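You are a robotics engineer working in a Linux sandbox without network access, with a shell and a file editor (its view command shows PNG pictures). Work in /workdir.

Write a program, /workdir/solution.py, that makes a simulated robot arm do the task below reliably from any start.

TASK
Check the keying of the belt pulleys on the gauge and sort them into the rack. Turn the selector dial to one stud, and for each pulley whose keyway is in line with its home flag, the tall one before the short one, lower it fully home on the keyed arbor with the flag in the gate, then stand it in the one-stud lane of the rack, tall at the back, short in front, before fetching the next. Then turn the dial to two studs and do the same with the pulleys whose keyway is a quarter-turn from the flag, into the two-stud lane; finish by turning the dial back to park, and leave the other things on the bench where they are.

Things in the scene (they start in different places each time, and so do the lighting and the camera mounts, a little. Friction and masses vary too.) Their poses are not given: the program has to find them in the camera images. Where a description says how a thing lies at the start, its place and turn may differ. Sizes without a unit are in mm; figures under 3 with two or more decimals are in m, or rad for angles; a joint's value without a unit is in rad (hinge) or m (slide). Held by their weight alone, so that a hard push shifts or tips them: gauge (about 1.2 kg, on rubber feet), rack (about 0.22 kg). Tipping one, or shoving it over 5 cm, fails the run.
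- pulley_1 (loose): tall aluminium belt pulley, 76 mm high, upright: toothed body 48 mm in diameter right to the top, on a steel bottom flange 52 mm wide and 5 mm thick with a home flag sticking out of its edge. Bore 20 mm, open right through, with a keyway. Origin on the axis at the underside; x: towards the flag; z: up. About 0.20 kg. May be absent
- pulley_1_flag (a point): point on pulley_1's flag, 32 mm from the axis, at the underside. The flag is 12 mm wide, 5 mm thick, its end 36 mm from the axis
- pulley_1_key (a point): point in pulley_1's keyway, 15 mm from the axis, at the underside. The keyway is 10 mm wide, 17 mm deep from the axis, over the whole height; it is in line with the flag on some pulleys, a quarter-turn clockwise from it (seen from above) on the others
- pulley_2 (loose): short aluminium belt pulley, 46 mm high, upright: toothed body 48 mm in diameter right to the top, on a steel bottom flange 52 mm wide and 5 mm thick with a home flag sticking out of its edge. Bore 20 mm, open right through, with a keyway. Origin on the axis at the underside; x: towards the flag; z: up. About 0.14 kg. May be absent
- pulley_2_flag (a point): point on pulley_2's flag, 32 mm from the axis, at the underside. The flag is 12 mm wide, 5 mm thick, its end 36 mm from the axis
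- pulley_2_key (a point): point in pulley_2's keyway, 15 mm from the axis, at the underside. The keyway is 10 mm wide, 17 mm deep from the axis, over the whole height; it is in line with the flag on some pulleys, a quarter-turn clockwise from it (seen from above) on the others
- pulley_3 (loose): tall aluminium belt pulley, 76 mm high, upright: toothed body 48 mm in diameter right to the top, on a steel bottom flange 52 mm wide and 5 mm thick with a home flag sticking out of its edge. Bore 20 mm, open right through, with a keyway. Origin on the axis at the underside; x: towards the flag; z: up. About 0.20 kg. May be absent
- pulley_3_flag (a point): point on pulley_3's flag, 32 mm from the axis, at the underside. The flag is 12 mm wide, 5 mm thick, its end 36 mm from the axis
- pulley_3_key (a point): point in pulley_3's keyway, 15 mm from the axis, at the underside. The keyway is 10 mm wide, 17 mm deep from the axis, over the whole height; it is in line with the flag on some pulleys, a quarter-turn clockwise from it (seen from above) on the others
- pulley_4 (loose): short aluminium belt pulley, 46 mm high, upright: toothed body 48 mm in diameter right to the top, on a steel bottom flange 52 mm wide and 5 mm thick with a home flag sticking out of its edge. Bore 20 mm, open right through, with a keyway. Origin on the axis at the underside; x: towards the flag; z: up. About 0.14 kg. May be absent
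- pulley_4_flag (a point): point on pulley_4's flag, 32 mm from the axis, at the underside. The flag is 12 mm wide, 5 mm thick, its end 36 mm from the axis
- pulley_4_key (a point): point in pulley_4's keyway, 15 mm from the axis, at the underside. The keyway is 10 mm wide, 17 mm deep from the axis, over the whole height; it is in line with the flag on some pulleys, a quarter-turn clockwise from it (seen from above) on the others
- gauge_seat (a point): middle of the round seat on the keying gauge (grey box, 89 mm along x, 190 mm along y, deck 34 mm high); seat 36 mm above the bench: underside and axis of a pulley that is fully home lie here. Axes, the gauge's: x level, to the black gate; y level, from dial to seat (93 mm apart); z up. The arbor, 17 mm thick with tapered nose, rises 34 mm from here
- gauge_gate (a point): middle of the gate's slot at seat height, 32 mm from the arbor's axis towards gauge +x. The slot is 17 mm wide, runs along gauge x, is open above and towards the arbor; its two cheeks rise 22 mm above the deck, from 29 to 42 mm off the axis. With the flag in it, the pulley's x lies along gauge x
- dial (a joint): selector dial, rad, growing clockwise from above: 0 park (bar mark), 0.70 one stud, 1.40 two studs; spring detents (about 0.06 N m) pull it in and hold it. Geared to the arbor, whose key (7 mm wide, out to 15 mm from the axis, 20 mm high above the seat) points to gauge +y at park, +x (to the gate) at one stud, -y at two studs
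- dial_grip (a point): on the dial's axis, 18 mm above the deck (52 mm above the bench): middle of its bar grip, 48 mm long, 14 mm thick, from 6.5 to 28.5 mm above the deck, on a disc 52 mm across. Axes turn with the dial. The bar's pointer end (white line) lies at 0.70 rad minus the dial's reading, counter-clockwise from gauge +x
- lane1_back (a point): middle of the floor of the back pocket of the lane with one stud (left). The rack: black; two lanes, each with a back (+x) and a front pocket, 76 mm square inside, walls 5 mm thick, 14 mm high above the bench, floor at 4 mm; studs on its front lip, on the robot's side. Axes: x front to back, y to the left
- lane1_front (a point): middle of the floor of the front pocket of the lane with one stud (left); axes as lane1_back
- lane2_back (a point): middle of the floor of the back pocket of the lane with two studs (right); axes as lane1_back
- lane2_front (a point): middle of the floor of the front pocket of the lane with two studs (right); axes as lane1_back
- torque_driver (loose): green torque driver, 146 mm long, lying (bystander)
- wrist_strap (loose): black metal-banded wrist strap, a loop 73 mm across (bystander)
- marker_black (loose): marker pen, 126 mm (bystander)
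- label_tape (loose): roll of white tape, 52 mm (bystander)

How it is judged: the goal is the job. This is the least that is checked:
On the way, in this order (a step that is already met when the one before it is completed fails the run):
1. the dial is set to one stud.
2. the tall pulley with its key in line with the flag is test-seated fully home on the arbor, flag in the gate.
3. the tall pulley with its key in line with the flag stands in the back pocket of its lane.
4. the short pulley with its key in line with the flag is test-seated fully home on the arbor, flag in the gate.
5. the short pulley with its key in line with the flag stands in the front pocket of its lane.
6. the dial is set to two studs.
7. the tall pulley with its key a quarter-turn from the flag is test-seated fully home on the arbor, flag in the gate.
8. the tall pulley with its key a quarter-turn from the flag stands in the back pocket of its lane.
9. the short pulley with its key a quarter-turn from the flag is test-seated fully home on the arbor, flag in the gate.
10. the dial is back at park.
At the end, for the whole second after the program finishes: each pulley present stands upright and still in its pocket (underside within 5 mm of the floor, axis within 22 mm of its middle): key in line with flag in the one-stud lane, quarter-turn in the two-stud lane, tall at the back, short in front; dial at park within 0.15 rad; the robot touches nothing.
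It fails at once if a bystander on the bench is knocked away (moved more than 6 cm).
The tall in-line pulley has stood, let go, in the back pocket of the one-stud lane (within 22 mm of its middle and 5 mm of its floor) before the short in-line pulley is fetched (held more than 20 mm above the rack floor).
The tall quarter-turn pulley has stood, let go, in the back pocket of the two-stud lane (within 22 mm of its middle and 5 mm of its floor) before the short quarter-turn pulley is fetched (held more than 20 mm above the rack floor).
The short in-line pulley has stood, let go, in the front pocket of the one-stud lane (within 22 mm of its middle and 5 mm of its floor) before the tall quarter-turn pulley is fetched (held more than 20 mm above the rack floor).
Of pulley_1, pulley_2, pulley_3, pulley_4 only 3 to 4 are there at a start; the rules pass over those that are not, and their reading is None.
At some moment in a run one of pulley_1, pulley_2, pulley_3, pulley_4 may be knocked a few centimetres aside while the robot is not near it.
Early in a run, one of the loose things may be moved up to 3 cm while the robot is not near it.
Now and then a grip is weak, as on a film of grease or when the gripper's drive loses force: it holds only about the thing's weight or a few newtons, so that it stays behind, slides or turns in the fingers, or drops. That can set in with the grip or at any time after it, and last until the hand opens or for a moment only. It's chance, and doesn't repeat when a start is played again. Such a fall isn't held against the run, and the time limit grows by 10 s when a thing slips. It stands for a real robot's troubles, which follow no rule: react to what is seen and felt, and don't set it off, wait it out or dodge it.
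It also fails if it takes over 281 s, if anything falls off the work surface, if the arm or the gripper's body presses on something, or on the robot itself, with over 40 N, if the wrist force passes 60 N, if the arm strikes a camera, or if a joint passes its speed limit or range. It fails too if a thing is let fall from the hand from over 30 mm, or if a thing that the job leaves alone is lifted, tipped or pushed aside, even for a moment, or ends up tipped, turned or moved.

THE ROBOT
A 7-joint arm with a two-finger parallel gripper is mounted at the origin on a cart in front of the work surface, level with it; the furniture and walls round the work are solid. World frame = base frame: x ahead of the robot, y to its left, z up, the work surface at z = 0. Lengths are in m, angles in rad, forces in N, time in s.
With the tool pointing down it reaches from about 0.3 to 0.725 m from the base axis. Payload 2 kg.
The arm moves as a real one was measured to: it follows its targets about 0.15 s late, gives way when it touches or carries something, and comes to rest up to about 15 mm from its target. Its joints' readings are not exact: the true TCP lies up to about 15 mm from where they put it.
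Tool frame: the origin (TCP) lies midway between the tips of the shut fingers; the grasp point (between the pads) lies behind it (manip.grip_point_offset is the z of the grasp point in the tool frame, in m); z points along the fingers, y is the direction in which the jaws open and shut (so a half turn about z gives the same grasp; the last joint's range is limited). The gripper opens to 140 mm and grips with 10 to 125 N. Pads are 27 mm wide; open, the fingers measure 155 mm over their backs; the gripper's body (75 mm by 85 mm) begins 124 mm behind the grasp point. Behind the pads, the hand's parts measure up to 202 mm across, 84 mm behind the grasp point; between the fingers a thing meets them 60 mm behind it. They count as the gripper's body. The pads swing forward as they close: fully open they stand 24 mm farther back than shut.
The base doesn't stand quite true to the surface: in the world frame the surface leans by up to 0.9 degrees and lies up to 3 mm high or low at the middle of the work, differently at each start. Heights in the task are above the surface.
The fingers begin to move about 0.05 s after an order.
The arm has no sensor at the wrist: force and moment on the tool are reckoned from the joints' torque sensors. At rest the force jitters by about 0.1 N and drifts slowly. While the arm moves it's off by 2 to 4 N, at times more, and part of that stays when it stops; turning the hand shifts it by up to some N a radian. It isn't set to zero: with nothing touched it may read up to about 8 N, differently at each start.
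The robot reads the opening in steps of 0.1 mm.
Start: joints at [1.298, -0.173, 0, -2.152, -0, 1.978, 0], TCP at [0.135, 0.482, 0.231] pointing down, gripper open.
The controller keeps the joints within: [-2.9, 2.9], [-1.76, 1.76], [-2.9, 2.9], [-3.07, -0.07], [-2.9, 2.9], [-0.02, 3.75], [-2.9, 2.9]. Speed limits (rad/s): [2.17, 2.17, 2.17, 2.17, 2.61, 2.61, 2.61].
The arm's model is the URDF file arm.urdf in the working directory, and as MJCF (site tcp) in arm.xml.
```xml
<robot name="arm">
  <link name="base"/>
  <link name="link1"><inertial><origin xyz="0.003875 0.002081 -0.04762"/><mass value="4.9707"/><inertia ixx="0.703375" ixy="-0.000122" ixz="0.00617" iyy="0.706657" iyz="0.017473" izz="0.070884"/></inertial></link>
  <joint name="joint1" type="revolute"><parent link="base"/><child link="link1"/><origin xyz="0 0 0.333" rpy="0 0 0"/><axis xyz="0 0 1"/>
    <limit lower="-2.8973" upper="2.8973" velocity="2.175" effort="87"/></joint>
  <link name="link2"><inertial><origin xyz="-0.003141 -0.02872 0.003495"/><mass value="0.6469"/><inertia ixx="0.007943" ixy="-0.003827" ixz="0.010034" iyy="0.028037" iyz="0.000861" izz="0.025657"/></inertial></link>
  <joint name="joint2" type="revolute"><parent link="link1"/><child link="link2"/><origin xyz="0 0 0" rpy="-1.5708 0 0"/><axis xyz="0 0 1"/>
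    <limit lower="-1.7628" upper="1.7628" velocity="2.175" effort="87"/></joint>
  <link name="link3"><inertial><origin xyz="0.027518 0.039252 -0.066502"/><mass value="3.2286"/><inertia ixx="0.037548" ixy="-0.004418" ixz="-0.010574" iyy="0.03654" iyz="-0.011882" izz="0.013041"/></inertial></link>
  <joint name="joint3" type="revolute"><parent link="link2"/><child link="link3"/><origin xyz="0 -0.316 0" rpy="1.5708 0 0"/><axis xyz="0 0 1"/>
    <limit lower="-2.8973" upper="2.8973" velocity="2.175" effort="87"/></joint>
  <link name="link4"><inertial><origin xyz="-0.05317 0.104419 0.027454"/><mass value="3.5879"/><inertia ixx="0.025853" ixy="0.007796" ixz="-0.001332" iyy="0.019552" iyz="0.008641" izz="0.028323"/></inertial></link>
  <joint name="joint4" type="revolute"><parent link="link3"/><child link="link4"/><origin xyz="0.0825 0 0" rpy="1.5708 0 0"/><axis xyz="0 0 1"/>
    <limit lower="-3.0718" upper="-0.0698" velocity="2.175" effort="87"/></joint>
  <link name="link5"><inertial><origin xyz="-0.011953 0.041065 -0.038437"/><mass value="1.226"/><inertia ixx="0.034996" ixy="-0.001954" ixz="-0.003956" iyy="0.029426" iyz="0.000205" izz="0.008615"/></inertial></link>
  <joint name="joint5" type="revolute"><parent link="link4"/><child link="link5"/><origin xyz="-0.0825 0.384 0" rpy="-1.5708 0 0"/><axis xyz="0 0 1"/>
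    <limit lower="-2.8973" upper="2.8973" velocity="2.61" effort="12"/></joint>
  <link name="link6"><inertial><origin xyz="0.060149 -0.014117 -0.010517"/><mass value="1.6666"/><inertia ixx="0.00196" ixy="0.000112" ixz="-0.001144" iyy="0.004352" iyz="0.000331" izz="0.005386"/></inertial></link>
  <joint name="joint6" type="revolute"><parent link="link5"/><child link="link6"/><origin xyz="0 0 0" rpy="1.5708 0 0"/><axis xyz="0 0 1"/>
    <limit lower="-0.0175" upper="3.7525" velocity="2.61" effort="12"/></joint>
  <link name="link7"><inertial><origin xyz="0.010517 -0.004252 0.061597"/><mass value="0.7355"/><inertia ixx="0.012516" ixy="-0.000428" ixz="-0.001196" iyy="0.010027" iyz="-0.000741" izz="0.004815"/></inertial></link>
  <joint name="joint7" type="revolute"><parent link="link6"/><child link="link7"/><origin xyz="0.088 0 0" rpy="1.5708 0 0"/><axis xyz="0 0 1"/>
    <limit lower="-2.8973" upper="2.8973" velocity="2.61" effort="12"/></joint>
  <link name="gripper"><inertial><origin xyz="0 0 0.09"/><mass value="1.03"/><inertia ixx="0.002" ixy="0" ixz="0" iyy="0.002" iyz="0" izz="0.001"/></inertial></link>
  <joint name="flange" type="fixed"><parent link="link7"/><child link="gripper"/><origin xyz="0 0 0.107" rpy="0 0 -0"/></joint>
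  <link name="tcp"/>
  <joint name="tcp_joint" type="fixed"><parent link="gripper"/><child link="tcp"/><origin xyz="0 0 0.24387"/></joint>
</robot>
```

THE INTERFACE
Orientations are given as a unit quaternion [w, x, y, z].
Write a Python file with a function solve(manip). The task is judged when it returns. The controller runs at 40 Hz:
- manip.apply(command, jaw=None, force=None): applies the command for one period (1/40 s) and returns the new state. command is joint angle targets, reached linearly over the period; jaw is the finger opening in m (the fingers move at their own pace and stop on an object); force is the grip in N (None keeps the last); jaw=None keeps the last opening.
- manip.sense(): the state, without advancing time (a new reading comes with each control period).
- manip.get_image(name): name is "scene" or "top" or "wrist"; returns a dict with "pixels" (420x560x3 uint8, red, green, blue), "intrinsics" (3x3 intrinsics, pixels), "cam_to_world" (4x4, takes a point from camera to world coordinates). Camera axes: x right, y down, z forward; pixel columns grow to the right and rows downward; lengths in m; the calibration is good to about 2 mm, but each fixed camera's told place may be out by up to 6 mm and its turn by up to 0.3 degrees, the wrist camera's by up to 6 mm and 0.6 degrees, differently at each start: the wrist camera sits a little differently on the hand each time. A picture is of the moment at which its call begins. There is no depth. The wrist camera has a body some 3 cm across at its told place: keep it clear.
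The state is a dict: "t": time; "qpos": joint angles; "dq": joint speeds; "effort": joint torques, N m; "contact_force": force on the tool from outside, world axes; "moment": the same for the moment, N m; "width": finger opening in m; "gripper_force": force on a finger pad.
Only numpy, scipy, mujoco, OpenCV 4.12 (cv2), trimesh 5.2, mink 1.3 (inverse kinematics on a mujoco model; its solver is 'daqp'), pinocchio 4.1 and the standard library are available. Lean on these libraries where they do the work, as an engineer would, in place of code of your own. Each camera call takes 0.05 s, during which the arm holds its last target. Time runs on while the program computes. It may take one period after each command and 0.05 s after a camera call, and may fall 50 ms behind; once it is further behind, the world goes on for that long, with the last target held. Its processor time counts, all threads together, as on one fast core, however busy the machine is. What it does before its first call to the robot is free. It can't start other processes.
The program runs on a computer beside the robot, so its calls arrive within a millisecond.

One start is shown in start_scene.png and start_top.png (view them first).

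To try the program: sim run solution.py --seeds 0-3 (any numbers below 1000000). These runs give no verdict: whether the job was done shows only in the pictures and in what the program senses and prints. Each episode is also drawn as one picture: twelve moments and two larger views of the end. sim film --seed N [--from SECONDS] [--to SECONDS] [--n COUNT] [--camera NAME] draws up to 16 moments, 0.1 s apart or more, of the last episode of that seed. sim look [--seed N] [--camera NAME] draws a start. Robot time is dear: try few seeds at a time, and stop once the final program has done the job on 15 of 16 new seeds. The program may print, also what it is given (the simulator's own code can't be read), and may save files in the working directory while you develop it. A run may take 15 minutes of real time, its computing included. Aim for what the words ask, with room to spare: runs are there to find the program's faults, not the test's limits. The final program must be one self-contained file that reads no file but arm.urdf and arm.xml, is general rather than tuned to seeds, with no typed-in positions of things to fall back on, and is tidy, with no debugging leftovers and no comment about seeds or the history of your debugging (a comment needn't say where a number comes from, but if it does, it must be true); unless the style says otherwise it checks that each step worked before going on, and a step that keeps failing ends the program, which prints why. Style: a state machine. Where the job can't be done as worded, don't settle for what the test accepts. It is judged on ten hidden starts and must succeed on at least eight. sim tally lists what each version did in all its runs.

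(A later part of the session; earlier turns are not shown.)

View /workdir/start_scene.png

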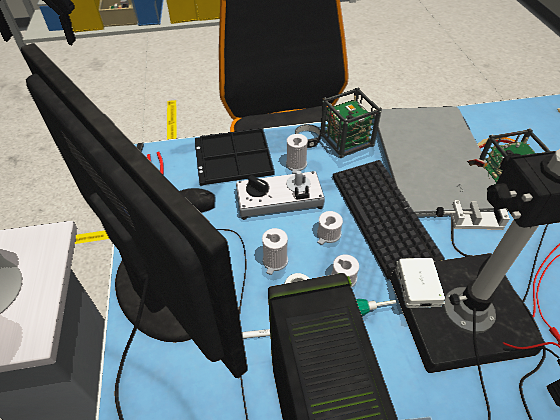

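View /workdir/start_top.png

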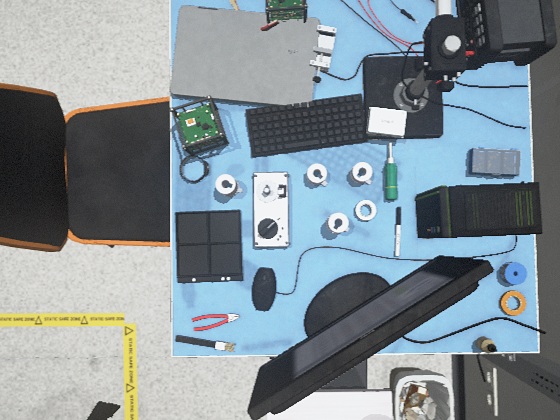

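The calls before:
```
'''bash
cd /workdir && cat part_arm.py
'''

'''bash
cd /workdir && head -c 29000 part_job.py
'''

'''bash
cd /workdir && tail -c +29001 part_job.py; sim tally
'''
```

```text


# ---------------------------------------------------------------------- arm

PULLEY_GRIP, FIRM_GRIP, DIAL_GRIP = 40.0, 110.0, 20.0
WEAK_GRIP = 25.0  # a pad force below this, on a pulley, means the drive has lost force


class StepFailed(Exception):
    """A step did not work; the state machine recovers and tries again."""


class Blocked(StepFailed):
    """The arm met something it should not have."""


class Lost(StepFailed):
    """The pulley has left the hand, or is not where it should be."""


class Crooked(StepFailed):
    """The pulley is in the hand, but not in a way that can be measured."""


def smooth_steps(duration):
    """Minimum-jerk progress from 0 to 1, one value for each control period."""
    s = np.linspace(0, 1, round(duration / DT) + 1)[1:]
    return s ** 3 * (10 - 15 * s + 6 * s ** 2)


class Arm:
    """Cartesian moves in the bench frame, with the joints' friction compensated."""

    # The arm behaves as joint springs plus a spring on the flange (fitted to logged moves).
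    JOINT_K = np.diag([40.0, 30, 50, 25, 35, 25, 10])
    JOINT_D = np.diag([5.0, 6.5, 5.2, 5, 3, 2, 1])
    FLANGE_K = np.diag([720.0] * 3 + [14.0] * 3)
    FLANGE_D = np.diag([34.0] * 3 + [1.8] * 3)
    FRICTION = np.array([0.83, 1.26, 0.68, 0.99, 0.8, 0.9, 0.455])
    SAG_WEIGHT = 2.6   # N that the arm's own controller does not hold up
    DELAY = 3          # periods from a target to the arm's response
    YAW_RANGE = 2.75   # of the hand, to either side of the arm's bearing
    FORCE_LIMIT = 20.0

    def __init__(self, manip):
        self.model = mujoco.MjModel.from_xml_path("arm.xml")
        self.data = mujoco.MjData(self.model)
        self.configuration = mink.Configuration(self.model)
        self.tcp_task = mink.FrameTask("tcp", "site", position_cost=1.0, orientation_cost=0.5)
        self.elbow_task = mink.PostureTask(self.model, cost=[0, 0, 0.3, 0, 0, 0, 0])
        self.elbow_task.set_target(np.zeros(7))
        self.limits = [mink.ConfigurationLimit(self.model)]

        self.offsets = np.zeros(7)  # true joint angles less their readings
        self.base = np.eye(4)       # the robot's base in the bench frame
        self.mount = None           # the wrist camera in the tool frame
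        self.load = 0.0             # weight of the pulley in the hand
        self.held_width = None      # the opening when it was gripped
        self.slipped = False        # that grip has since given way, if only a little
        self.jaw = self.grip_force = None
        self.trim = np.zeros(7)     # integral torque

        self.manip = manip
        self.state = manip.sense()
        self.recent = deque([self.state["qpos"]] * 4, maxlen=4)  # joint references
        tool = self.tool()
        self.position, self.yaw = tool[:3, 3], yaw_of(tool)      # Cartesian reference

    def forward(self, angles):
        self.data.qpos[:] = angles
        mujoco.mj_kinematics(self.model, self.data)
        T = pose(self.data.site("tcp").xpos)
        T[:3, :3] = self.data.site("tcp").xmat.reshape(3, 3)
        return T

    def tool(self, readings=None):
        readings = self.state["qpos"] if readings is None else readings
        return self.base @ self.forward(readings + self.offsets)

    def inverse(self, position, yaw, iterations=2):
        self.configuration.update(self.recent[-1] + self.offsets)
        self.tcp_task.set_target(mink.SE3.from_matrix(
            np.linalg.inv(self.base) @ hand_pose(position, yaw)))
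        for _ in range(iterations):
            velocity = mink.solve_ik(self.configuration, [self.tcp_task, self.elbow_task],
                                     1.0, "daqp", 1e-6, limits=self.limits)
            self.configuration.integrate_inplace(velocity, 1.0)
        return self.configuration.q - self.offsets

    def can_turn(self, position, yaw):
        return abs(wrap(yaw - np.arctan2(position[1], position[0]))) < self.YAW_RANGE

    def tick(self, reference=None, touching=False, resting=False):
        """One control period towards a joint reference."""
        self.recent.append(self.recent[-1] if reference is None else reference)
        speed = (self.recent[-1] - self.recent[-2]) / DT
        acceleration = (speed - (self.recent[-2] - self.recent[-3]) / DT) / DT
        error = self.recent[-1 - self.DELAY] - self.state["qpos"]

        self.data.qpos[:] = self.recent[-1] + self.offsets
        mujoco.mj_fwdPosition(self.model, self.data)
        J, inertial = np.zeros((6, 7)), np.zeros(7)
        mujoco.mj_jacBody(self.model, self.data, J[:3], J[3:], self.model.body("gripper").id)
        mujoco.mj_mulM(self.model, self.data, inertial, np.clip(acceleration, -3, 3))
        stiffness = self.JOINT_K + J.T @ self.FLANGE_K @ J
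        damping = self.JOINT_D + J.T @ self.FLANGE_D @ J

        if not (touching or resting) and abs(speed).max() < 0.15:
            self.trim += 3 * DT * np.clip(stiffness @ error, -self.FRICTION / 2, self.FRICTION / 2)
            self.trim = np.clip(self.trim, -self.FRICTION, self.FRICTION)
        torque = self.trim + J[2] * (self.SAG_WEIGHT + self.load) + inertial + damping @ speed
        if not resting:
            torque += self.FRICTION * np.tanh((error + 0.05 * speed) / 0.0008)
        command = self.recent[-1] + np.linalg.solve(stiffness, torque)
        self.state = self.manip.apply(command, jaw=self.jaw, force=self.grip_force)
        if self.load:
            self.feel_grip()

    def take_load(self, weight):
        self.load, self.held_width, self.slipped = weight, self.state["width"], False

    def feel_grip(self):
        """Squeeze harder as soon as the pulley shifts in the fingers or their force fades."""
        if self.state["width"] < self.held_width - 7 * MM:
            self.load = 0.0
            raise Lost("the pulley slipped out of the hand")
        if (abs(self.state["width"] - self.held_width) > 0.55 * MM
                or self.state["gripper_force"] < WEAK_GRIP):
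            self.grip_force, self.slipped = FIRM_GRIP, True

    def lag(self):
        """How far the tool is from where it should be by now."""
        return self.tool(self.recent[-1 - self.DELAY])[:3, 3] - self.tool()[:3, 3]

    def goto(self, position, yaw, touching=False):
        self.position, self.yaw = np.array(position), yaw
        self.tick(self.inverse(position, yaw), touching)

    def wait(self, seconds, touching=False):
        for _ in range(round(seconds / DT)):
            self.tick(touching=touching)

    def settle(self, tolerance=0.8 * MM):
        calm = 0
        for _ in range(30):
            self.tick()
            calm = calm + 1 if np.linalg.norm(self.lag()) < tolerance else 0
            if calm > 3:
                break

    def move(self, position, yaw=None, speed=0.3, turn_speed=1.6, slack=25 * MM, touching=False):
        """Straight move; raises Blocked if the tool is held back by more than `slack`."""
        start, start_yaw = self.position, self.yaw
        bearing = np.arctan2(position[1], position[0])
        yaw = bearing + np.clip(wrap((start_yaw if yaw is None else yaw) - bearing),
                                -self.YAW_RANGE, self.YAW_RANGE)
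        distance, turn = np.linalg.norm(position - start), abs(yaw - start_yaw)
        duration = max(0.3, 1.875 * distance / speed, 1.875 * turn / turn_speed,
                       np.sqrt(9 * distance), np.sqrt(1.6 * turn))
        force = self.state["contact_force"]
        for s in smooth_steps(duration):
            self.goto(start + s * (position - start), start_yaw + s * (yaw - start_yaw), touching)
            if (np.linalg.norm(self.lag()) > slack
                    or np.linalg.norm(self.state["contact_force"] - force) > self.FORCE_LIMIT):
                raise Blocked("the arm met something on its way")

    def move_z(self, z, **options):
        self.move(np.r_[self.position[:2], z], **options)

    def press(self, z, lead, wiggle=0.0):
        """Lower to contact, expected at `z`, and push about 1 N per mm of `lead`.

        While it is held well above `z`, the hand turns to and fro by `wiggle`.
        """
        yaw, speed, heights = self.yaw, 0.0, deque([self.tool()[2, 3]], maxlen=40 if wiggle else 10)
        for i in range(round(6 / DT)):
            heights.append(self.tool()[2, 3])
            speed = min(speed + 0.4 * DT, np.clip(1.5 * (heights[-1] - z), 0.03, 0.08))
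            expected_lag = self.DELAY * max(heights[-2] - heights[-1], 0)
            floor = max(heights[-1] - expected_lag - lead, z - lead - 4 * MM)
            goal = np.clip(floor, self.position[2] - speed * DT, self.position[2])
            turn = wiggle * np.sin(2 * np.pi * i * DT) * (heights[-1] > z + 12 * MM)
            self.goto(np.r_[self.position[:2], goal],
                      self.yaw + np.clip(yaw + turn - self.yaw, -0.02, 0.02), touching=True)
            if len(heights) == heights.maxlen and heights[0] - heights[-1] < 0.3 * MM:
                break

    def ease_off(self):
        """Stop pushing: bring the reference back to where the tool is."""
        start, goal = self.position, self.tool()[:3, 3]
        for s in smooth_steps(0.35):
            self.goto(start + s * (goal - start), self.yaw, touching=True)

    def set_jaw(self, opening, force=None):
        """Move the fingers gently and wait until they stop; returns their opening."""
        self.jaw, self.grip_force = self.state["width"], force
        widths = deque(maxlen=8)
        for _ in range(100):
            self.jaw += np.clip(opening - self.jaw, -1.5 * MM, 1.5 * MM)
            self.tick(touching=True)
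            widths.append(self.state["width"])
            if len(widths) == widths.maxlen and np.ptp(widths) < 0.35 * MM:
                break
        self.jaw = opening
        self.wait(0.1, touching=True)
        return self.state["width"]

    def look(self):
        """A wrist picture, taken with the arm at rest."""
        self.wait(0.15, touching=True)
        for _ in range(3):
            self.tick(resting=True)
        self.state = self.manip.sense()
        image = self.manip.get_image("wrist")
        if self.mount is None:
            self.mount = np.linalg.inv(self.tool()) @ image["cam_to_world"]
        return View(image, self.tool() @ self.mount, self.state["qpos"])

    def calibrate(self, sightings, gauge):
        """Fit joint offsets, camera mount and bench frame to views of the gauge's dots.

        `sightings` holds (view, points, pixels). Returns the gauge's pose in the bench frame.
        """
        spread = np.r_[[0.012] * 7, [3 * MM] * 3, [0.006] * 3,
                       20 * MM, 20 * MM, 3 * MM, 0.01, 0.01, 0.1]
        guess = pose(np.r_[gauge[:2, 3], 0], yaw_of(gauge))

        def unpack(x):
            x = x * spread
            return x[:7], self.mount @ twist(x[7:13]), guess @ twist(x[13:])

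        def misfit(x):
            offsets, mount, gauge = unpack(x)
            return np.concatenate([0.1 * x] + [
                (view.project(transform(gauge, points),
                              self.forward(view.joints + offsets) @ mount) - pixels).ravel()
                for view, points, pixels in sightings])

        fit = least_squares(misfit, least_squares(misfit, np.zeros(19)).x,
                            loss="soft_l1", f_scale=0.2)
        if np.median(abs(fit.fun[19:])) > 0.35:
            raise StepFailed("the views of the gauge do not agree")
        self.offsets, self.mount, gauge = unpack(fit.x)
        levelled = pose(np.r_[gauge[:2, 3], 0], yaw_of(gauge))
        self.base = levelled @ np.linalg.inv(gauge)

        start, goal = self.recent[-1], self.inverse(self.position, self.yaw, iterations=5)
        for s in smooth_steps(0.5):
            self.tick(start + s * (goal - start))
        return levelled
```

```text


# ---------------------------------------------------------------------- job

HOVER_Z = 115 * MM    # of the TCP, with an empty hand
CARRY_Z = 95 * MM     # of a carried pulley's underside
GRIP_DEPTH = {TALL: 42 * MM, SHORT: 27 * MM}  # of the TCP below a pulley's top
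OPEN_JAW, PULLEY_JAW, DIAL_JAW = 140 * MM, 64 * MM, 36 * MM
CARRY_SPEED = 0.28
KNOCK_REACH = 90 * MM  # how far from its last place a pulley is looked for at first
MAX_TRIES = 4


class Job:
    """The state machine: each state is a method that returns the next state.

    map_bench > calibrate > inspect_pulleys > plan, and from plan one of
        turn_dial > plan
        fetch > grip > lift > test_seat > lift > shelve > check_pocket > plan
        check_rack > end
    A state that fails goes to recover, and on to put_back, search or stand_back as needed.
    """

    def __init__(self, manip):
        self.manip, self.arm = manip, Arm(manip)
        self.start = self.arm.position, self.arm.yaw  # out of the overhead camera's view
        self.gauge = self.rack = None  # poses
        self.dial = None               # its setting, once checked
        self.candidates, self.pulleys = [], []
        self.pulley = None             # the one being worked on
        self.in_hand = None            # its pose in the tool frame
        self.failed = self.failure = None  # the state that failed last, and how

    def run(self):
        state, failures = self.map_bench, Counter()
        while state is not None:
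            try:
                state = state()
            except StepFailed as failure:
                failures[state, self.pulley] += 1
                if failures[state, self.pulley] == MAX_TRIES:
                    self.report(f"giving up, as {state.__name__} keeps failing: {failure}")
                    return
                self.report(f"{state.__name__} failed: {failure}")
                self.failed, self.failure, state = state, failure, self.recover

    def report(self, message):
        print(f"{self.arm.state['t']:6.1f} s  {message}")

    def hover(self, over, yaw, z=HOVER_Z):
        """Go above a place with an empty hand and take a picture."""
        clear = max([HOVER_Z] + [pulley.top_z + 25 * MM for pulley in self.pulleys])
        if self.arm.position[2] < clear - MM:
            self.arm.move_z(clear)
        self.arm.move(np.r_[over[:2], max(z, clear)], yaw)
        return self.arm.look()

    # ---- getting to know the bench

    def map_bench(self):
        image = self.manip.get_image("top")
        view = View(image, image["cam_to_world"])
        centre, reach = (0.5, 0.0), 0.45  # all that the arm can reach in front of it
        score, self.gauge = view.search(view.metal, DECK, centre, reach, np.arange(63) / 10)[0]
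        if score < 0.7:
            raise StepFailed("the gauge is not to be seen")
        score, self.rack = view.search(view.grey, RACK, centre, reach, np.arange(-9, 10) / 12)[0]
        if score < 0.6:
            raise StepFailed("the rack is not to be seen")

        self.candidates = []
        height = (TALL + SHORT) / 2
        ring = ring_outline(height)
        for score, place in view.search(view.metal, ring, centre, reach, count=8):
            if score > 0.7:
                fit, place = view.refine(view.metal, ring, place, [3 * MM, 3 * MM, 0, 0, 0, 0])
                keyway, flag = turn_scores(view, place, height)
                DBG("cand", score, fit, keyway.max(), place[:2, 3])
                if fit + keyway.max() > 1.3:  # the roll of tape has a wider bore and no keyway
                    self.candidates.append((place, kind_scores(keyway, flag)))
        if len(self.candidates) < 3:
            raise StepFailed("fewer than three pulleys are to be seen")
        return self.calibrate

    def calibrate(self):
        sightings, gauge = [], self.gauge
        middle = transform(gauge, [0, DIAL_Y / 2, 0])
        bearing = np.arctan2(middle[1], middle[0])
        for turn, ahead, z in ((-1.2, 0.0, 0.21), (-0.2, 0.04, HOVER_Z), (2.0, 0.03, HOVER_Z),
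                               (1.3, 0.12, 0.15), (1.3, -0.02, 0.17)):
            yaw = bearing + turn
            view = self.hover(middle + ahead * heading(yaw), yaw, z)
            gauge = fit_deck(view, gauge, z_spread=10 * MM)[1]
            points, pixels = match_gauge_dots(view, gauge, 6)
            DBG("dots", len(points))
            if len(points) >= 4:
                sightings.append((view, points, pixels))
        if len(sightings) < 3:
            raise StepFailed("the gauge's screws and studs are not to be seen")
        self.gauge = self.arm.calibrate(sightings, gauge)
        self.arm.jaw = PULLEY_JAW
        return self.inspect_pulleys

    def inspect_pulleys(self):
        """Tell each pulley's height and keying from above it."""
        seen = []
        for place, overhead in sorted(self.candidates, key=lambda candidate: candidate[0][1, 3]):
            view = self.hover(place[:3, 3], TURNS[overhead.max(0).argmax()] + np.pi)
            others = [other for other, _ in self.candidates if other is not place]
            evidence = {}
            for height in (TALL, SHORT):
                for fit, top in fit_ring(view, height, place[:2, 3], KNOCK_REACH, count=3):
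                    if any(gap(top, other) < 30 * MM for other in others):
                        continue
                    for quarter, scores in enumerate(kind_scores(*turn_scores(view, top, height))):
                        score = 2 * fit + scores.max() + overhead[quarter].max() / 2
                        if score > evidence.get((height, quarter), (0, None))[0]:
                            evidence[height, quarter] = score, pose(top[:3, 3], TURNS[scores.argmax()])
            DBG("kinds", *[evidence.get(kind, [0])[0] for kind in KINDS])
            if len(evidence) == len(KINDS) and max(e[0] for e in evidence.values()) > 3.2:
                seen.append(evidence)
        if not 3 <= len(seen) <= 4 or (len(seen) < len(self.candidates) and not self.failed):
            raise StepFailed(f"{len(seen)} of {len(self.candidates)} pulleys were made out")
        best = max(permutations(KINDS, len(seen)),
                   key=lambda choice: sum(e[kind][0] for e, kind in zip(seen, choice)))
        found = {kind: Pulley(*kind, e[kind][1], e[kind][1]) for e, kind in zip(seen, best)}
        self.pulleys = [found[kind] for kind in KINDS if kind in found]
        return self.plan

    def track_gauge(self, view):
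        gauge = track_gauge(view, self.gauge)
        if gauge is None:
            raise StepFailed("the gauge's screws and studs are not to be seen")
        DBG("gauge", (gauge - self.gauge)[:3, 3] * 1e3, len(match_gauge_dots(view, gauge, 2)[0]))
        self.gauge = gauge

    def track_rack(self, view):
        """Measure the rack and its pulleys again: a knock on one of them drags it along."""
        yaws = yaw_of(self.rack) + np.arange(-9, 10) * 0.03
        rack = view.search(view.grey, RACK, self.rack[:2, 3], 50 * MM, yaws)[0][1]
        rack = view.refine(view.grey, RACK, rack, [3 * MM, 3 * MM, 0, 0, 0, 0.03])[1]
        outline = moved(rack, RACK)
        clear_of_hand = view.project(outline[:, 0])[:, 1] < view.project(self.arm.position)[1] - 10
        DBG("rack", view.support(view.grey, outline, 8)[clear_of_hand].mean(), (rack - self.rack)[:2, 3] * 1e3, yaw_of(rack))
        if view.support(view.grey, outline, 8)[clear_of_hand].mean() < 0.55:
            raise StepFailed("the rack is not to be seen")
        shift, self.rack = rack @ np.linalg.inv(self.rack), rack
        unseen = []
        for pulley in self.pulleys:
            if pulley.racked:
                pulley.pose = shift @ pulley.pose
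                place = self.locate(view, pulley, 50 * MM, RACK_FLOOR_Z)[1]
                if place is None:
                    unseen.append(pulley)
                else:
                    pulley.pose = place
                    pulley.racked = self.in_pocket(pulley)
        return unseen

    def locate(self, view, pulley, reach, z):
        """(agreement, pose) of this very pulley, standing at height `z` near its last place."""
        others = [other.pose for other in self.pulleys if other is not pulley]
        matches = [(0.0, 0.0, None)]
        for fit, place in fit_ring(view, pulley.height, pulley.pose[:2, 3], reach, z, count=3):
            if fit < 0.45 or any(gap(place, other) < 15 * MM for other in others):
                continue
            scores = kind_scores(*turn_scores(view, place, pulley.height))
            own = scores[int(pulley.quarter)]
            if own.max() > max(0.6, scores.max() - 0.25):
                fit, place = pulley.fit(view, pose(place[:3, 3], TURNS[own.argmax()]))
                DBG("locate", str(pulley), z * 1e3, fit, own.max(), scores.max(), gap(place, pulley.pose) * 1e3)
                if fit > 0.55:
                    matches.append((fit + own.max() / 2, fit, place))
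        return max(matches, key=lambda match: match[0])[1:]

    def find(self, view, pulley, reach):
        """Look for the pulley on the arbor, on the flat, then perched on something."""
        if gap(pulley.pose, self.gauge) < reach:
            place = max([self.gauge @ pose([0, 0, SEAT_Z])]
                        + [self.gauge @ pose([0, 0, KEY_Z], turn) for turn in TURNS],
                        key=lambda T: pulley.ring_support(view, T) + pulley.keyway_support(view, T) / 2)
            DBG("arbor", pulley.ring_support(view, place), place[2, 3])
            if pulley.ring_support(view, place) > 0.45:
                pulley.pose, pulley.askew = pulley.fit(view, place)[1], False
                return True
        flat = RACK_FLOOR_Z if self.on_rack(pulley.pose) else 0.0
        fit, place = self.locate(view, pulley, reach, flat)
        if fit < 0.78:
            fit += 0.1  # the flat is much the likeliest
            for z in np.array([8, 14, 21, 28, 34]) * MM:
                fit, place = max((fit, place), self.locate(view, pulley, reach, z),
                                 key=lambda match: match[0])
        if place is not None:
            pulley.pose, pulley.askew = place, place[2, 3] > RACK_FLOOR_Z + MM
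        return place is not None

    # ---- the order of work

    def plan(self):
        self.pulley = next((pulley for pulley in self.pulleys if not pulley.racked), None)
        if self.pulley is None:
            return self.check_rack if self.dial == PARK else self.turn_dial
        if not self.pulley.tested and self.dial != self.dial_wanted():
            return self.turn_dial
        return self.fetch

    def dial_wanted(self):
        if self.pulley is None:
            return PARK
        return TWO_STUDS if self.pulley.quarter else ONE_STUD

    # ---- the dial

    def turn_dial(self):
        arm, wanted = self.arm, self.dial_wanted()

        def axis():
            return transform(self.gauge, [0, DIAL_Y, 0])

        def along_bar(reading):
            return yaw_of(self.gauge) + ONE_STUD - reading + np.pi

        def read(expected):
            view = self.hover(axis(), along_bar(expected))
            self.track_gauge(view)
            reading = read_dial(view, self.gauge)
            if reading is None:
                raise StepFailed("the dial's line is not to be seen")
            return reading

        expected, self.dial = self.dial or PARK, None
        arm.jaw = DIAL_JAW
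        reading = read(expected)
        if abs(reading - wanted) > 0.08:
            arm.move(axis() + [0, 0, BAR_Z + 15 * MM], along_bar(reading))
            arm.settle()
            arm.move_z(DECK_Z + 15 * MM, speed=0.08, slack=6 * MM)
            if not 11 * MM < arm.set_jaw(0.0, DIAL_GRIP) < 18 * MM:
                raise StepFailed("the fingers did not close on the dial's bar")
            arm.move(arm.position, along_bar(wanted), turn_speed=1.0, touching=True)
            arm.wait(0.2, touching=True)
            arm.set_jaw(DIAL_JAW)
            reading = read(wanted)
        if abs(reading - wanted) > 0.08:
            raise StepFailed(f"the dial reads {reading:.2f}, not {wanted:.2f}")
        self.dial = wanted
        self.report(f"dial set to {wanted:.2f} (reads {reading:.2f})")
        return self.plan

    # ---- taking a pulley

    def fetch(self):
        """Find the pulley afresh, as it may have been knocked, and put the fingers round it."""
        arm, pulley = self.arm, self.pulley
        arm.jaw = PULLEY_JAW
        for _ in range(3):
            last = pulley.pose
            view = self.hover(last[:3, 3], yaw_of(last) + np.pi)
            if not self.find(view, pulley, KNOCK_REACH):
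                raise Lost(f"the {pulley} is not where it was")
            place = pulley.pose
            DBG("at", place[:3, 3] * 1e3, yaw_of(place))
            if gap(place, last) < 12 * MM and abs(wrap(yaw_of(place) - yaw_of(last))) < 0.4:
                break
        if pulley.tested and self.in_pocket(pulley) and not pulley.askew:
            return self.check_pocket
        if place[2, 3] < 2 * MM and not self.on_rack(place):
            pulley.origin = place

        grasp, yaw = self.choose_grasp(view)
        arm.move(np.r_[grasp[:2], max(pulley.top_z, TALL) + 14 * MM], yaw)
        arm.settle()
        arm.move(grasp, speed=0.09, slack=6 * MM)
        arm.settle()
        return self.grip

    def finger_room(self, tcp, yaw):
        """The gap between the open fingers and the other pulleys, counted up to 15 mm."""
        room = 15 * MM
        for other in self.pulleys:
            overlap = other.top_z + 5 * MM - tcp[2]
            if other is not self.pulley and overlap > 0:
                half_size = [18 * MM, PULLEY_JAW / 2 + 8 * MM + 0.3 * overlap]
                where = transform(np.linalg.inv(pose(tcp, yaw)), other.pose[:3, 3])[:2]
                room = min(room, np.linalg.norm(np.maximum(abs(where) - half_size, 0)) - BODY_R)
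        return room

    def choose_grasp(self, view):
        """(position, yaw): camera on the flag's side, skewed until the fingers find bare bench."""
        pulley, bench = self.pulley, np.float32(view.bench)
        side = np.linspace(31 * MM, 50 * MM, 8)
        x, y = np.meshgrid(np.linspace(-17 * MM, 17 * MM, 9), np.r_[-side, side])
        options = []
        for skew in np.arange(-3, 4) * 0.3:
            depth = GRIP_DEPTH[pulley.height]
            if abs(skew) > 0.7:
                depth -= 6 * MM  # on the gauge, one finger will be above the gate
            tcp = np.r_[pulley.pose[:2, 3], pulley.top_z - depth]
            yaw = yaw_of(pulley.pose) + np.pi + skew
            if self.arm.can_turn(tcp, yaw):
                footprint = view.project(transform(pose(tcp, yaw), np.dstack([x, y, 0 * x])))
                merit = view.sample(bench, footprint).mean() + self.finger_room(tcp, yaw) / (30 * MM)
                options.append((merit - 0.2 * skew ** 2, tcp, yaw))
        DBG("grasp", np.array([o[0] for o in options]))
        return max(options, key=lambda option: option[0])[1:]

    def grip(self):
        arm, pulley = self.arm, self.pulley
        if abs(arm.set_jaw(0.0, PULLEY_GRIP) - 2 * BODY_R) > 4 * MM:
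            raise StepFailed(f"the fingers did not close on the {pulley}")
        fit, place = pulley.fit(arm.look(), pulley.pose)
        DBG("gripfit", fit, (place - pulley.pose)[:3, 3] * 1e3, wrap(yaw_of(place) - yaw_of(pulley.pose)), (np.linalg.inv(arm.tool()) @ place)[:3, 3] * 1e3)
        pulley.pose, self.in_hand = place, np.linalg.inv(arm.tool()) @ place
        if arm.state["gripper_force"] < WEAK_GRIP:
            raise StepFailed(f"the grip on the {pulley} is weak")
        arm.take_load(2.0 if pulley.height == TALL else 1.4)
        return self.lift

    def held(self):
        return self.arm.tool() @ self.in_hand

    def tcp_for(self, position, flag_yaw):
        """The hand's (position, yaw) that brings the held pulley to the given place."""
        in_level_hand = hand_pose([0, 0, 0], 0) @ self.in_hand
        yaw = flag_yaw - yaw_of(in_level_hand)
        return position - transform(pose([0, 0, 0], yaw), in_level_hand[:3, 3]), yaw

    def tcp_height_for(self, z):
        return z + self.in_hand[2, 3]

    def check_grip(self):
        """Take a picture and see whether the pulley has slid or turned in the fingers."""
        view = self.arm.look()
        support, slide, turn = self.pulley.shift_in_grip(view, self.held())
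        DBG("grip", support, slide * 1e3, turn, self.arm.state["gripper_force"], self.arm.state["width"] * 1e3)
        if support < 0.3:
            raise Crooked(f"the {self.pulley} sits crooked in the fingers")
        if abs(slide) > 2.5 * MM or abs(turn) > 0.08:
            self.report(f"the {self.pulley} has slid {slide / MM:+.0f} mm and turned "
                        f"{turn:+.2f} rad in the fingers")
            self.in_hand = self.in_hand @ pose([0, 0, slide], turn)
            self.arm.grip_force, self.arm.slipped = FIRM_GRIP, True
        return view

    def lift(self):
        self.arm.move_z(self.tcp_height_for(max(CARRY_Z, self.held()[2, 3] + 20 * MM)),
                        speed=0.15, slack=12 * MM)
        self.check_grip()
        if self.arm.slipped or self.pulley.askew:
            return self.put_back
        return self.shelve if self.pulley.tested else self.test_seat

    def lower(self, z, lead, wiggle=0.0):
        """Lower the held pulley onto a support at `z`; returns how far above it it stopped."""
        self.arm.press(self.tcp_height_for(z), lead, wiggle)
        self.check_grip()
        DBG("lower", (self.held()[2, 3] - z) * 1e3)
        return self.held()[2, 3] - z

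    def let_go(self, z):
        held = self.held()
        self.pulley.pose = pose(np.r_[held[:2, 3], z], yaw_of(held))
        self.arm.ease_off()
        self.arm.load = 0.0
        self.arm.set_jaw(PULLEY_JAW)

    # ---- the test on the gauge

    def test_seat(self):
        arm, pulley = self.arm, self.pulley

        def over_arbor(z):
            return self.tcp_for(transform(self.gauge, [0, 0, z]), yaw_of(self.gauge))

        arm.move(*over_arbor(CARRY_Z), speed=CARRY_SPEED)
        self.track_gauge(self.check_grip())
        arm.move(*over_arbor(ARBOR_Z + 8 * MM), slack=8 * MM)
        arm.settle()
        short_by = self.lower(SEAT_Z, lead=8 * MM)
        if short_by > 4.5 * MM:
            short_by = self.lower(SEAT_Z, lead=6 * MM, wiggle=0.1)
        DBG("seat", (np.linalg.inv(self.gauge) @ self.held())[:3, 3] * 1e3, wrap(yaw_of(self.held()) - yaw_of(self.gauge)))
        if abs(short_by) > 4.5 * MM:
            self.dial = None  # to be read again
            raise StepFailed(f"the {pulley} stops {short_by / MM:.0f} mm short of the seat")
        arm.wait(0.6, touching=True)
        pulley.tested, pulley.pose = True, self.gauge @ pose([0, 0, SEAT_Z])
        self.report(f"{pulley} seated fully home")
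        if arm.slipped:
            self.let_go(SEAT_Z)
            return self.fetch
        arm.ease_off()
        return self.lift

    # ---- the rack

    def pocket(self, pulley):
        return transform(self.rack, [POCKET_OFFSET * (1 if pulley.height == TALL else -1),
                                     POCKET_OFFSET * (-1 if pulley.quarter else 1), RACK_FLOOR_Z])

    def on_rack(self, place):
        return abs(transform(np.linalg.inv(self.rack), place[:3, 3])).max() < RACK_HALF + RACK_LIP

    def in_pocket(self, pulley):
        return gap(pulley.pose, pose(self.pocket(pulley))) < 19 * MM

    def pocket_placement(self):
        """Place and flag angle that keep the pulley off the walls, the fingers off the others."""
        options = []
        for turn in np.arange(-12, 13) * 0.13:
            flag_yaw = yaw_of(self.held()) + turn
            flag = transform(pose([0, 0, 0], flag_yaw - yaw_of(self.rack)), FLAG[:, 0])
            middle = (np.maximum(flag.max(0), FLANGE_R) + np.minimum(flag.min(0), -FLANGE_R)) / 2
            place = self.pocket(self.pulley) - self.rack[:3, :2] @ middle[:2]
            tcp, yaw = self.tcp_for(place, flag_yaw)
            if self.arm.can_turn(tcp, yaw):
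                options.append((self.finger_room(tcp, yaw) - 3 * MM * abs(turn), place, flag_yaw))
        DBG("room", max(options, key=lambda option: option[0])[0] * 1e3)
        return max(options, key=lambda option: option[0])[1:]

    def shelve(self):
        arm, pulley = self.arm, self.pulley
        outward = self.pocket(pulley) - self.rack[:3, 3]
        outward = np.arctan2(outward[1], outward[0])  # with this yaw the camera is over the rack
        yaw = outward + np.clip(wrap(arm.yaw - outward), -0.9, 0.9)
        arm.move(np.r_[self.pocket(pulley)[:2], arm.position[2]], yaw, speed=CARRY_SPEED)
        self.track_rack(self.check_grip())
        if not all(other.racked for other in self.pulleys[:self.pulleys.index(pulley)]):
            raise StepFailed("a pulley has been knocked out of its pocket")

        place, flag_yaw = self.pocket_placement()
        arm.move(*self.tcp_for(np.r_[place[:2], CARRY_Z], flag_yaw))
        short_by = self.lower(RACK_FLOOR_Z, lead=5 * MM)
        if short_by > 7 * MM:
            raise StepFailed(f"the {pulley} stops {short_by / MM:.0f} mm above the pocket's floor")
        self.let_go(RACK_FLOOR_Z)
        return self.check_pocket

    def check_pocket(self):
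        pulley = self.pulley
        view = self.hover(self.arm.position, self.arm.yaw)
        place = self.locate(view, pulley, 30 * MM, RACK_FLOOR_Z)[1]
        if place is None:
            raise Lost(f"the {pulley} does not stand in its pocket")
        pulley.pose = place
        if not self.in_pocket(pulley):
            raise StepFailed(f"the {pulley} is not in its pocket")
        pulley.racked = True
        self.report(f"{pulley} stands in its pocket")
        return self.plan

    def check_rack(self):
        yaw = self.arm.yaw
        unseen = self.track_rack(self.hover(self.rack[:3, 3] + 0.05 * heading(yaw), yaw, 0.14))
        for pulley in unseen:
            pulley.racked = False
        if not all(pulley.racked for pulley in self.pulleys):
            raise StepFailed("a pulley no longer stands in its pocket")
        DBG("final", *[gap(p.pose, pose(self.pocket(p))) * 1e3 for p in self.pulleys])
        self.report(f"done: {len(self.pulleys)} pulleys tested and racked, dial at park")
        return None

    # ---- recovery

    def recover(self):
        arm = self.arm
        if isinstance(self.failure, Lost):  # the fingers may be over its bore: up, then open
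            if self.failed != self.search:
                self.pulley.pose = pose(np.r_[arm.position[:2], 0])
            arm.move_z(max(HOVER_Z, arm.position[2] + 20 * MM))
            return self.search
        arm.ease_off()
        if arm.load:
            return self.put_back
        arm.set_jaw(DIAL_JAW if self.failed == self.turn_dial else PULLEY_JAW)
        arm.move_z(max(HOVER_Z, arm.position[2]))
        if self.pulleys:
            return self.plan
        return self.map_bench if self.failed == self.map_bench else self.stand_back

    def stand_back(self):
        """Clear the overhead camera's view, going by way of the rack."""
        position, yaw = self.start
        self.arm.move_z(position[2])
        self.arm.move(np.r_[self.rack[:2, 3], position[2]], yaw)
        self.arm.move(position, yaw)
        self.arm.settle()
        return self.map_bench

    def put_back(self):
        """Stand the pulley where it last stood, or else on the bench, to take it afresh."""
        arm, pulley = self.arm, self.pulley
        with suppress(Crooked):
            self.check_grip()
        spot = pulley.pose
        if pulley.askew or gap(self.held(), spot) > 6 * MM or self.failed == self.put_back:
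            spot = pulley.origin
            arm.move_z(self.tcp_height_for(CARRY_Z + 10 * MM), speed=0.15)
            arm.move(*self.tcp_for(np.r_[spot[:2, 3], CARRY_Z + 10 * MM], yaw_of(spot)), speed=CARRY_SPEED)
        arm.press(self.tcp_height_for(spot[2, 3]), lead=5 * MM)
        if self.held()[2, 3] - spot[2, 3] > 25 * MM:
            raise StepFailed(f"there is no room to put the {pulley} down")
        self.let_go(spot[2, 3])
        pulley.askew = False
        return self.plan

    def search(self):
        """Look for a lost pulley from higher up and from three sides."""
        pulley = self.pulley
        near = pulley.pose[:3, 3]
        bearing = np.arctan2(near[1], near[0])
        self.arm.jaw = OPEN_JAW
        for turn, ahead in ((np.pi / 2, 0.05), (0.0, 0.0), (-np.pi / 2, 0.05)):
            view = self.hover(near + ahead * heading(bearing + turn), bearing + turn, 0.18)
            if self.find(view, pulley, 0.15):
                self.report(f"found the {pulley} again")
                return self.plan
        raise Lost(f"the {pulley} is not to be seen standing; if it has fallen over, "
                   "it must be stood up by hand")


def solve(manip):
    Job(manip).run()
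```

```text
version 1, probe0.py: 2 runs, on seeds 0-1; peak wrist force 0 N, highest fall 0 mm, largest shift of a thing to be left alone 0 mm
version 2, probe1.py: 1 runs, on seeds 0; peak wrist force 3 N, highest fall 0 mm, largest shift of a thing to be left alone 0 mm
version 3, probe2.py: 3 runs, on seeds 0-2; peak wrist force 4 N, highest fall 0 mm, largest shift of a thing to be left alone 0 mm
version 4, dev.py: 1 runs, on seeds 0; peak wrist force 7 N, highest fall 0 mm, largest shift of a thing to be left alone 0 mm
version 5, dev.py: 1 runs, on seeds 0; peak wrist force 18 N, highest fall 0 mm, largest shift of a thing to be left alone 0 mm
version 6, dev.py: 3 runs, on seeds 0-2; peak wrist force 16 N, highest fall 0 mm, largest shift of a thing to be left alone 0 mm
version 7, dev.py: 4 runs, on seeds 3-6; peak wrist force 9 N, highest fall 0 mm, largest shift of a thing to be left alone 0 mm
version 8, inj.py: 3 runs, on seeds 0-2; peak wrist force 8 N, highest fall 67 mm, largest shift of a thing to be left alone 0 mm
version 9, inj.py: 2 runs, on seeds 0,2; peak wrist force 14 N, highest fall 207 mm, largest shift of a thing to be left alone 0 mm
The program as it stands hasn't run.
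```

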